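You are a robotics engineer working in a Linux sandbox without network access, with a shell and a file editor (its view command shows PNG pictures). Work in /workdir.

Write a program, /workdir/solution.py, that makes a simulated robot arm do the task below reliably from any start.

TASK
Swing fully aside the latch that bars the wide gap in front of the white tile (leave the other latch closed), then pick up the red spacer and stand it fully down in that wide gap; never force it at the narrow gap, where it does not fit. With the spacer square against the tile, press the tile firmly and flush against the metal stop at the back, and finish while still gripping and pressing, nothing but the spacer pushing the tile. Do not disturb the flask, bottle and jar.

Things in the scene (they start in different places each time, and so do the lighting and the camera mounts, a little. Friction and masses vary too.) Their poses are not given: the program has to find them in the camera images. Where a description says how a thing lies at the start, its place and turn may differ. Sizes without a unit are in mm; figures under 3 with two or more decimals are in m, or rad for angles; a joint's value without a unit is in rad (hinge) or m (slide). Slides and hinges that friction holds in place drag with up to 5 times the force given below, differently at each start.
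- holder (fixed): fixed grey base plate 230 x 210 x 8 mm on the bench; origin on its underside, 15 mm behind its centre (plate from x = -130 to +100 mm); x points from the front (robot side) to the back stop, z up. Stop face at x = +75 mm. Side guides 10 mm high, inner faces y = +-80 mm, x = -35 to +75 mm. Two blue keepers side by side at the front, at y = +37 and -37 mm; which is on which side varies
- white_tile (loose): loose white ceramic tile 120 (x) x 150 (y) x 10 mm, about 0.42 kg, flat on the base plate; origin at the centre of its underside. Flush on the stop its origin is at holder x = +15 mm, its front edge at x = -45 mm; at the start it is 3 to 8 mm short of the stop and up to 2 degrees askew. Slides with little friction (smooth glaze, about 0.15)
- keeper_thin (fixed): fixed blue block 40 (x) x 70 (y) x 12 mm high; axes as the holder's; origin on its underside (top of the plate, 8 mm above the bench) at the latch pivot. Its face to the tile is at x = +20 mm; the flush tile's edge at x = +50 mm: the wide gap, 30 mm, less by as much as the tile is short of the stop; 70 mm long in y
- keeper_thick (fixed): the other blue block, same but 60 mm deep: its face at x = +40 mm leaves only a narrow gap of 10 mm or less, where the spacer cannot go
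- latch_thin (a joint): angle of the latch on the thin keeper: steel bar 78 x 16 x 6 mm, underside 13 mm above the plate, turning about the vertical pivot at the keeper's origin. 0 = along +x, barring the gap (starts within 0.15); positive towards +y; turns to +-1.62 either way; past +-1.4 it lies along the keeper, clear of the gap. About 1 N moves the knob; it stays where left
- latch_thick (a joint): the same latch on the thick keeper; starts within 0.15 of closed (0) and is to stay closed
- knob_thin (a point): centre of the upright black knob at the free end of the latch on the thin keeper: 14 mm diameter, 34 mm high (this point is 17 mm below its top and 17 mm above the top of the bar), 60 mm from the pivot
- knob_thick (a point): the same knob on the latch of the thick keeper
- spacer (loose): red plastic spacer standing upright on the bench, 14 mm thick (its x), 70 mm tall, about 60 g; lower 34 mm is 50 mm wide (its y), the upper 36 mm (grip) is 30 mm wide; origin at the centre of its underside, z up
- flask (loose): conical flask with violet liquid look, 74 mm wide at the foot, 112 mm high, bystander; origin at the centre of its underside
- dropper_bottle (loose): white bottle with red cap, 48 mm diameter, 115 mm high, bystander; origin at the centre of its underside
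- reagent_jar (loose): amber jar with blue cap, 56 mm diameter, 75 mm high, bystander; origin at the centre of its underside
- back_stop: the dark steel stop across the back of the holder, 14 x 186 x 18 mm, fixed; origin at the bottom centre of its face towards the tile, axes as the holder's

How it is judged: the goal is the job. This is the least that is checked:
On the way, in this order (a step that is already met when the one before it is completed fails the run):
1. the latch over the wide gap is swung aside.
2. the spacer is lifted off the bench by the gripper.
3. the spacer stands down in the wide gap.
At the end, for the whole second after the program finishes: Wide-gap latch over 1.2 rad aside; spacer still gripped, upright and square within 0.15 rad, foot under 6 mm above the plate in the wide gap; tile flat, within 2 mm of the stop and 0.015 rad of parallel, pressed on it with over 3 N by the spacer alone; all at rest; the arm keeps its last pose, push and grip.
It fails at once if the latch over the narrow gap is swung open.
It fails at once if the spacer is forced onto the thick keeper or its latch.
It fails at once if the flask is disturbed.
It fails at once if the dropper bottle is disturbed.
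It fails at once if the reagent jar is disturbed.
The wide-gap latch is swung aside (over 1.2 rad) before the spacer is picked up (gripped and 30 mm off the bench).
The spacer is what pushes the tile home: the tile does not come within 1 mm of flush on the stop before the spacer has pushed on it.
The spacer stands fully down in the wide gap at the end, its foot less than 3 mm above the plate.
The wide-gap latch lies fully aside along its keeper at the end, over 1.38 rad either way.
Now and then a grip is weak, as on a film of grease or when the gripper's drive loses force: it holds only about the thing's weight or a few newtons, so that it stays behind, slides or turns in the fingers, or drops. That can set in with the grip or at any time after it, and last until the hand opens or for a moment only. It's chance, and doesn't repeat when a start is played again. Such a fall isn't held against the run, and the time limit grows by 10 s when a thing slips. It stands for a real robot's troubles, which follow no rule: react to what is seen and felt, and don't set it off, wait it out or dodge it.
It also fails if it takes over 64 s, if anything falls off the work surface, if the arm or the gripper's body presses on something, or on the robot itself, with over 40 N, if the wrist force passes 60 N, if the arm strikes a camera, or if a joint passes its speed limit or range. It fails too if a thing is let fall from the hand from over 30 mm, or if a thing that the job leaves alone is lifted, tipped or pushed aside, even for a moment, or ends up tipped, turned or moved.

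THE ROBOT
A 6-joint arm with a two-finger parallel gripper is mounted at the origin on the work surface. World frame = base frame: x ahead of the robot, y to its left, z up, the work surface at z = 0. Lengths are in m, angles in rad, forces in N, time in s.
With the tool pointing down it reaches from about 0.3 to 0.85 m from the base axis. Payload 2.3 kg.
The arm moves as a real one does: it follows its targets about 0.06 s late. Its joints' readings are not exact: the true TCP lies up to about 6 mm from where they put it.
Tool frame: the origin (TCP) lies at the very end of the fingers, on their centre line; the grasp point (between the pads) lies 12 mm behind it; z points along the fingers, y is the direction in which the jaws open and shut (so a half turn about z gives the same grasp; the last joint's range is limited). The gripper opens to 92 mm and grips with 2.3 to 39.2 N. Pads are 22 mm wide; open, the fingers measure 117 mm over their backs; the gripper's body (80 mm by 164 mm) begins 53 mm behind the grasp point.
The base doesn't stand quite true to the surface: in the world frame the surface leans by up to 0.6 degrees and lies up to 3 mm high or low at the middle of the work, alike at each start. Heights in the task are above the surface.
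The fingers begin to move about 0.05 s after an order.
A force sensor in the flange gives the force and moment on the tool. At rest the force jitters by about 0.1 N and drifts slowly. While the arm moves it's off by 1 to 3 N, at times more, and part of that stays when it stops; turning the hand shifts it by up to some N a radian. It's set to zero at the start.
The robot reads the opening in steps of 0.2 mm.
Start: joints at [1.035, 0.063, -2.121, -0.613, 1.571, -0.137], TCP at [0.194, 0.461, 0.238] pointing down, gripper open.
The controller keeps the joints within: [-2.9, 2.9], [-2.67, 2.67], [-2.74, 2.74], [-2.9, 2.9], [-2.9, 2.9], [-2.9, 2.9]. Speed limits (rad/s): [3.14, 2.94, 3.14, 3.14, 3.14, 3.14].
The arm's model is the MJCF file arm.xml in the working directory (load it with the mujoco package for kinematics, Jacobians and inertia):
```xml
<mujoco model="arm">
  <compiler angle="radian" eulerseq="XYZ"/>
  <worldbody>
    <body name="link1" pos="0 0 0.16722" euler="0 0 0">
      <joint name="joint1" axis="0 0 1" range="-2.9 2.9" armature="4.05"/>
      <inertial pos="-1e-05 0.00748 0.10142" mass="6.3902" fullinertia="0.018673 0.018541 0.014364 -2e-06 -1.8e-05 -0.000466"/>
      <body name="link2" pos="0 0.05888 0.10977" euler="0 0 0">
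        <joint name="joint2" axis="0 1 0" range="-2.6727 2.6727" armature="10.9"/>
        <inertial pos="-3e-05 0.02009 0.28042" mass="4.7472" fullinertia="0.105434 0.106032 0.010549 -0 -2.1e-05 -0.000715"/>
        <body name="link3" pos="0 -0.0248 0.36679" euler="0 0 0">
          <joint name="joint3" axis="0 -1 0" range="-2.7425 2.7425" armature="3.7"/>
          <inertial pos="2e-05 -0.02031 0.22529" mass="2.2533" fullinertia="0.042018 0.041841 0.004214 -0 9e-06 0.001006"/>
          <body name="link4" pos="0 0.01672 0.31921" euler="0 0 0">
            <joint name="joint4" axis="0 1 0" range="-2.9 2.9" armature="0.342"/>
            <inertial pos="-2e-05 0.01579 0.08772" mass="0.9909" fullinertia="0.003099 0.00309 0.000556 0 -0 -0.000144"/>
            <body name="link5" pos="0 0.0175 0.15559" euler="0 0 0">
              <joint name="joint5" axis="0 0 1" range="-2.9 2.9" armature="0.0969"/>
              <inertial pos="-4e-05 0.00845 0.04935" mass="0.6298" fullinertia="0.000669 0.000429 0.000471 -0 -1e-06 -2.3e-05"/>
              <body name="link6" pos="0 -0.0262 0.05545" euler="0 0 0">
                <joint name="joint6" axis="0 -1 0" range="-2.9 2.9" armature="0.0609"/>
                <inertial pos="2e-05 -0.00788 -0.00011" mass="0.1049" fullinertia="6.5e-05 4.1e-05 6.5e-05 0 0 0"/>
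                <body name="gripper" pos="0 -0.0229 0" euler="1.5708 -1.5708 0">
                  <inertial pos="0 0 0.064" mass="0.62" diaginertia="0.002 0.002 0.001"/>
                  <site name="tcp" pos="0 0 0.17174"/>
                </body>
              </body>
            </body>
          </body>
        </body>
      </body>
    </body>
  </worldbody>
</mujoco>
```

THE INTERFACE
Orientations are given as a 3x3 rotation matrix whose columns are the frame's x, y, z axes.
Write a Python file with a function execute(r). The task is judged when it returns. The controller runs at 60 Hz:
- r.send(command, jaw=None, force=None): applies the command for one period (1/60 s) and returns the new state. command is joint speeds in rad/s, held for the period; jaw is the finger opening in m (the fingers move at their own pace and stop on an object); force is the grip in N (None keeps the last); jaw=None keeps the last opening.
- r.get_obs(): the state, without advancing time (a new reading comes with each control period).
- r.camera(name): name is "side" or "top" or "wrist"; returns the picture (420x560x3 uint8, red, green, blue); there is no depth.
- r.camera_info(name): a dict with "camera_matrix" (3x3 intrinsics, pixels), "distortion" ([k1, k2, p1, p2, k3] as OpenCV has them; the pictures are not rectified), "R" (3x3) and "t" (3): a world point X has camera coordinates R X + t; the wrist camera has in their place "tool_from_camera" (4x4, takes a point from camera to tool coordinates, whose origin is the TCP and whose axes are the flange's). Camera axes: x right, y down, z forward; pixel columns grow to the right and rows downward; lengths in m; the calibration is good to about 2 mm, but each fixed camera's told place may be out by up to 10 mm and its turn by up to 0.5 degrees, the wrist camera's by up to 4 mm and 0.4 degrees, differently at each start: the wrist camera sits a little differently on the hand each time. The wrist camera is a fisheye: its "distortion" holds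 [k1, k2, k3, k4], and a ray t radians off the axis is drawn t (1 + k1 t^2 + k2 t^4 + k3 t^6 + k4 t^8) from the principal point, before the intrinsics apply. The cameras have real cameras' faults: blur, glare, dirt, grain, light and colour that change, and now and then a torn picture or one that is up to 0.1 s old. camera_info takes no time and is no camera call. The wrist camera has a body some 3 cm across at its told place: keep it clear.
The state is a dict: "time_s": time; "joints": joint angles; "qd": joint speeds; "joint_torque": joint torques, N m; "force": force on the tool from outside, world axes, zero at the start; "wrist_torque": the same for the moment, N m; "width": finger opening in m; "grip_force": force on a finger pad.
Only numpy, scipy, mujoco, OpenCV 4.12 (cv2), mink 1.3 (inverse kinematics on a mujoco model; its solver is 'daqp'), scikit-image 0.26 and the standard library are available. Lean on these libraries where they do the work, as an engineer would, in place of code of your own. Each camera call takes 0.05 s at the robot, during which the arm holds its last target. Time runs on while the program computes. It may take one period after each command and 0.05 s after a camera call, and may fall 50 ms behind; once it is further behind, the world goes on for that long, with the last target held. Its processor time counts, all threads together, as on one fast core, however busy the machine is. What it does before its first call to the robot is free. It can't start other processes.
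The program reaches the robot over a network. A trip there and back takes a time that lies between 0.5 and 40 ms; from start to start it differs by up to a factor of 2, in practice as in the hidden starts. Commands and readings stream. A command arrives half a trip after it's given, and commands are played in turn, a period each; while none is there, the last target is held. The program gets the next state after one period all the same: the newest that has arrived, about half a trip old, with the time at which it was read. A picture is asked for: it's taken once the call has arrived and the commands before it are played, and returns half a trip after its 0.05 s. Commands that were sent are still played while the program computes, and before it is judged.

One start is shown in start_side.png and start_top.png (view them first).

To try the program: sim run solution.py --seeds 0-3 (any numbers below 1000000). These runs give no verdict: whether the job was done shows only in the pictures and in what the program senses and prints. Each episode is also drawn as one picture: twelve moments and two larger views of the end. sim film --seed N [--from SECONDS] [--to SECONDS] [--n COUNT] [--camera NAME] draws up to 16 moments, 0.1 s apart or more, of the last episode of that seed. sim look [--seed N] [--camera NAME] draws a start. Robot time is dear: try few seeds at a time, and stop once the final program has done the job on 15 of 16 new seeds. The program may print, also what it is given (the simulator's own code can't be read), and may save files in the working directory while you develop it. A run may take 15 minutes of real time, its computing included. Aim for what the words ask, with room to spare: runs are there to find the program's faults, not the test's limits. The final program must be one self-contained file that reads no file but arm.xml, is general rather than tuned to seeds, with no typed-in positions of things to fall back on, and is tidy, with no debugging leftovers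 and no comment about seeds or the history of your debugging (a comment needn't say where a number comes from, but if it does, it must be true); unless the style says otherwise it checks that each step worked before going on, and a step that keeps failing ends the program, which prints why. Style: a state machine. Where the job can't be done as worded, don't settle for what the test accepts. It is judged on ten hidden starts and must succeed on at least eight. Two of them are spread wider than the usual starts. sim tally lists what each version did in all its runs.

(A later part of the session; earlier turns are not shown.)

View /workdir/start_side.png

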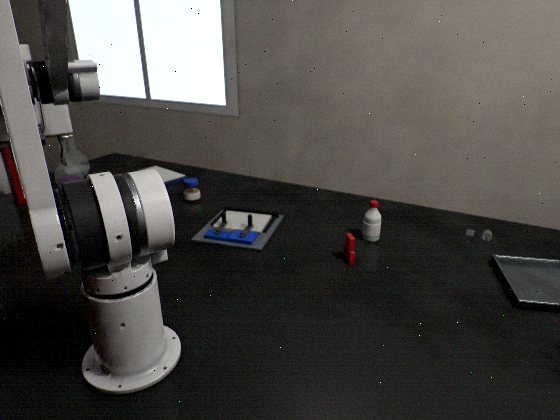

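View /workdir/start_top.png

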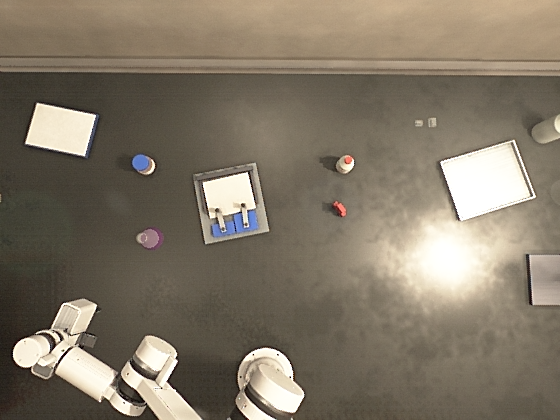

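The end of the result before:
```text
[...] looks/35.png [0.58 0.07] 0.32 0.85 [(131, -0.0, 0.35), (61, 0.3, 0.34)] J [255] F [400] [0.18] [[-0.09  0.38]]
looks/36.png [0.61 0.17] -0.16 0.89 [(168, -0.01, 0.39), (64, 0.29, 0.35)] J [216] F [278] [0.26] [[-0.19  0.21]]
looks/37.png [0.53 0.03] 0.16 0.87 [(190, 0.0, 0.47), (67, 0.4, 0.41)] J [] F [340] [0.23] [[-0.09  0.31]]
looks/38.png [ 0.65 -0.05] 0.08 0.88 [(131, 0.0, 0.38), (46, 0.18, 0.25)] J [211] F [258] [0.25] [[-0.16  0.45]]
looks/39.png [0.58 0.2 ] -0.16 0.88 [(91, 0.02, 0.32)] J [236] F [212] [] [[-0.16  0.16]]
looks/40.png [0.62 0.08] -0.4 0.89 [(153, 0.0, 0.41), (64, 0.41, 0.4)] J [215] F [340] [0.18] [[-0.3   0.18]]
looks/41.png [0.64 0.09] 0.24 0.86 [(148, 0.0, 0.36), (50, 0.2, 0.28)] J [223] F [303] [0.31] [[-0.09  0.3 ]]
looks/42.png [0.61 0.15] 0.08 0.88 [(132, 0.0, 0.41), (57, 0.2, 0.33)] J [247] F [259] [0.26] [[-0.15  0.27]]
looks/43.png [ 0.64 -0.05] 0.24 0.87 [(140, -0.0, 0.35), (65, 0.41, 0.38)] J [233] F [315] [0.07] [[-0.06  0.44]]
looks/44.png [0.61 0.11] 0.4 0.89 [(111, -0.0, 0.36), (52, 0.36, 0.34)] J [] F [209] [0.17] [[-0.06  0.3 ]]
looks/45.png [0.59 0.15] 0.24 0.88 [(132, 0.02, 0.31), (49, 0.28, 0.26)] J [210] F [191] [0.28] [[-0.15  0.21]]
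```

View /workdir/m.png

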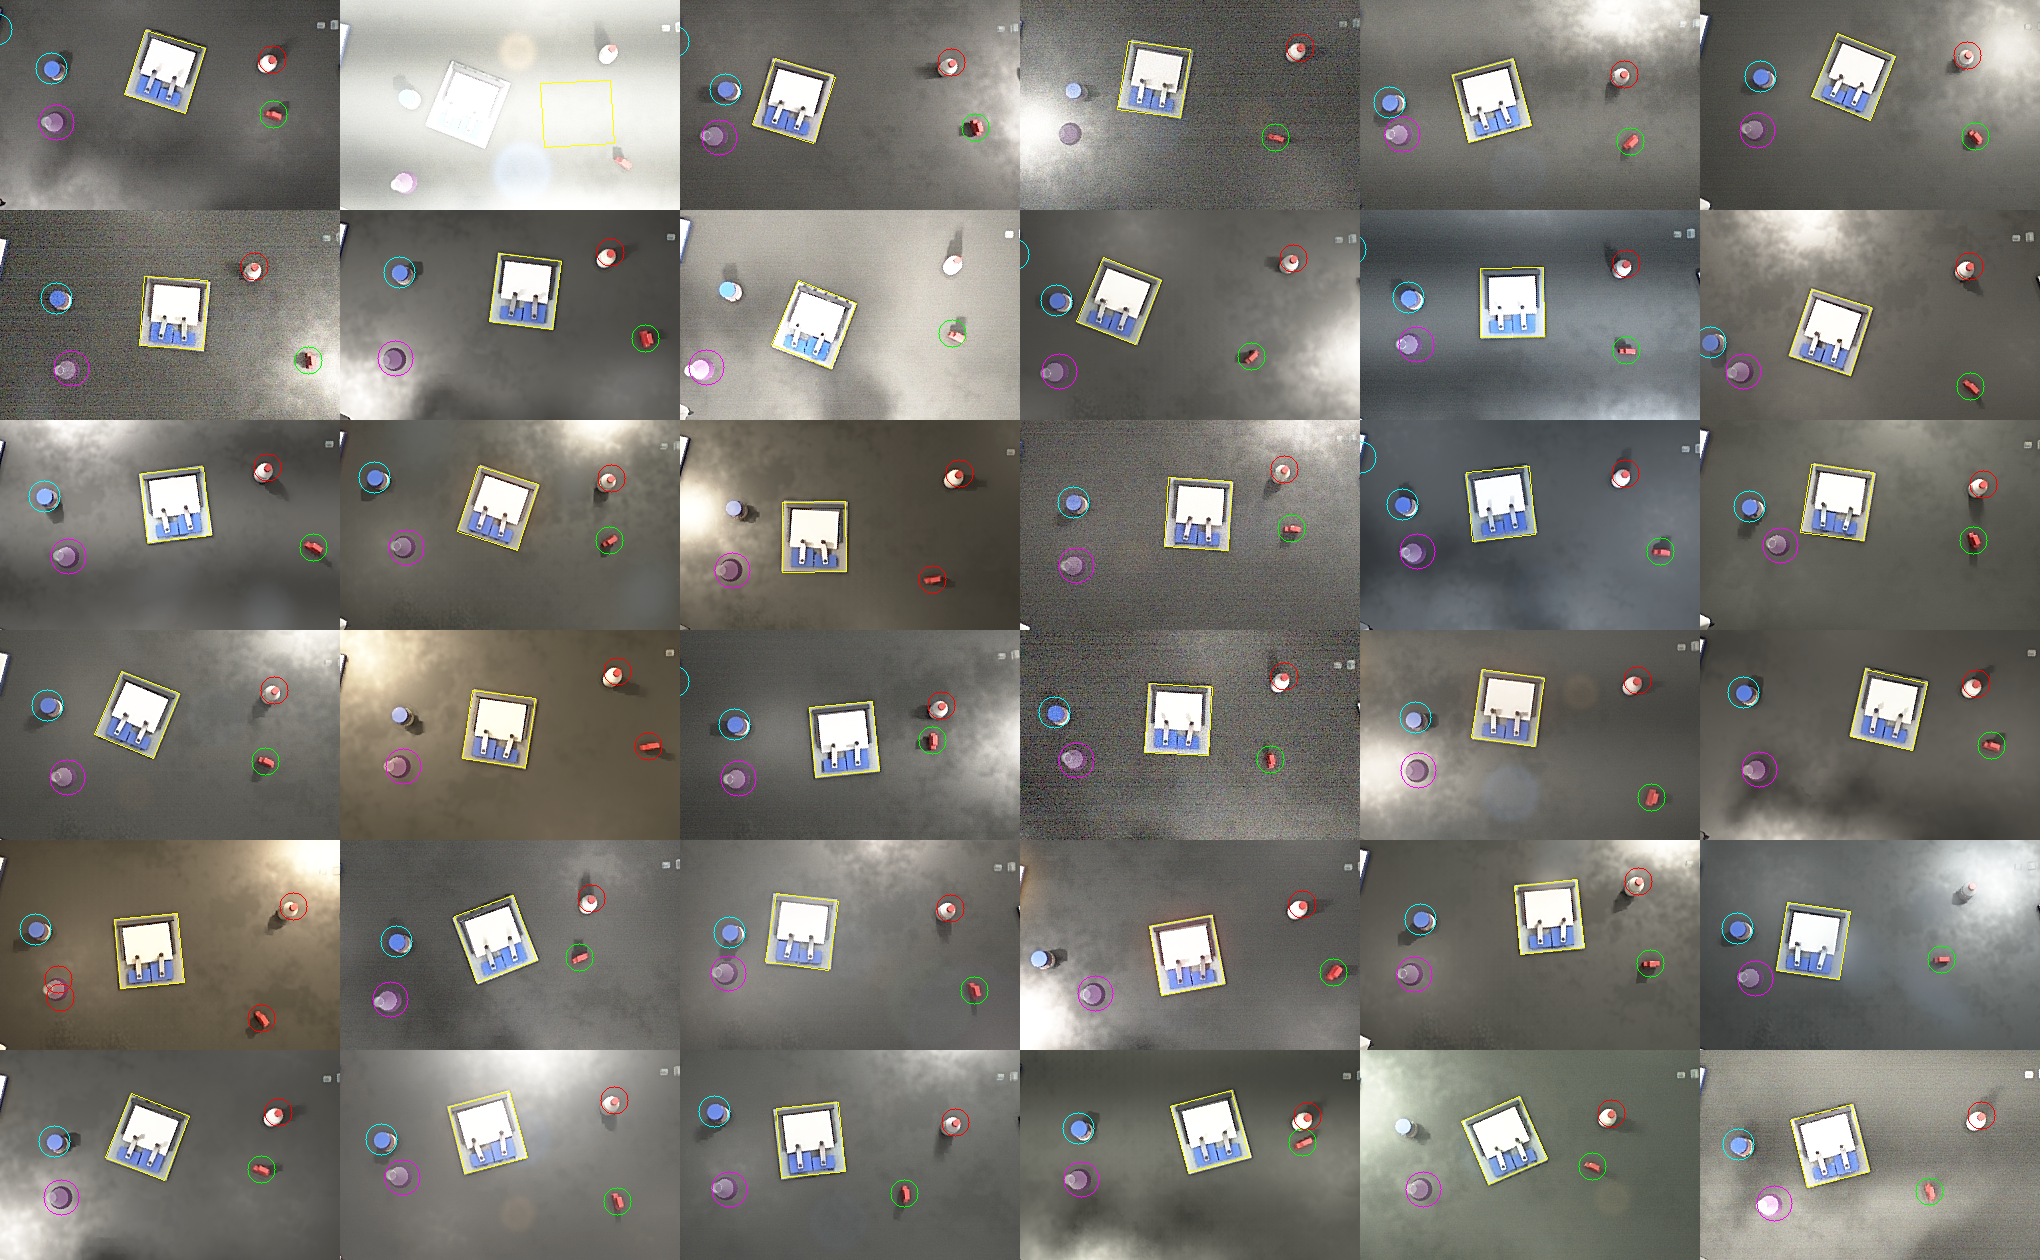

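```bash
cd /workdir; mkdir -p lw; for s in 11 18 29 34 13 24 39 43 20 45 16 23 31 44 37 32; do f=$(sim look --seed $s --camera wrist | awk '{print $2}'); mv $f lw/$s.png; done; python -c "
import cv2,numpy as np
S='11 18 29 34 13 24 39 43 20 45 16 23 31 44 37 32'.split()
im=[cv2.putText(cv2.resize(cv2.imread(f'lw/{s}.png'),(448,336)),s,(5,25),0,.8,(0,255,255),2) for s in S]
cv2.imwrite('m.png',np.vstack([np.hstack(im[i:i+4]) for i in range(0,16,4)]))"
```

View /workdir/m.png

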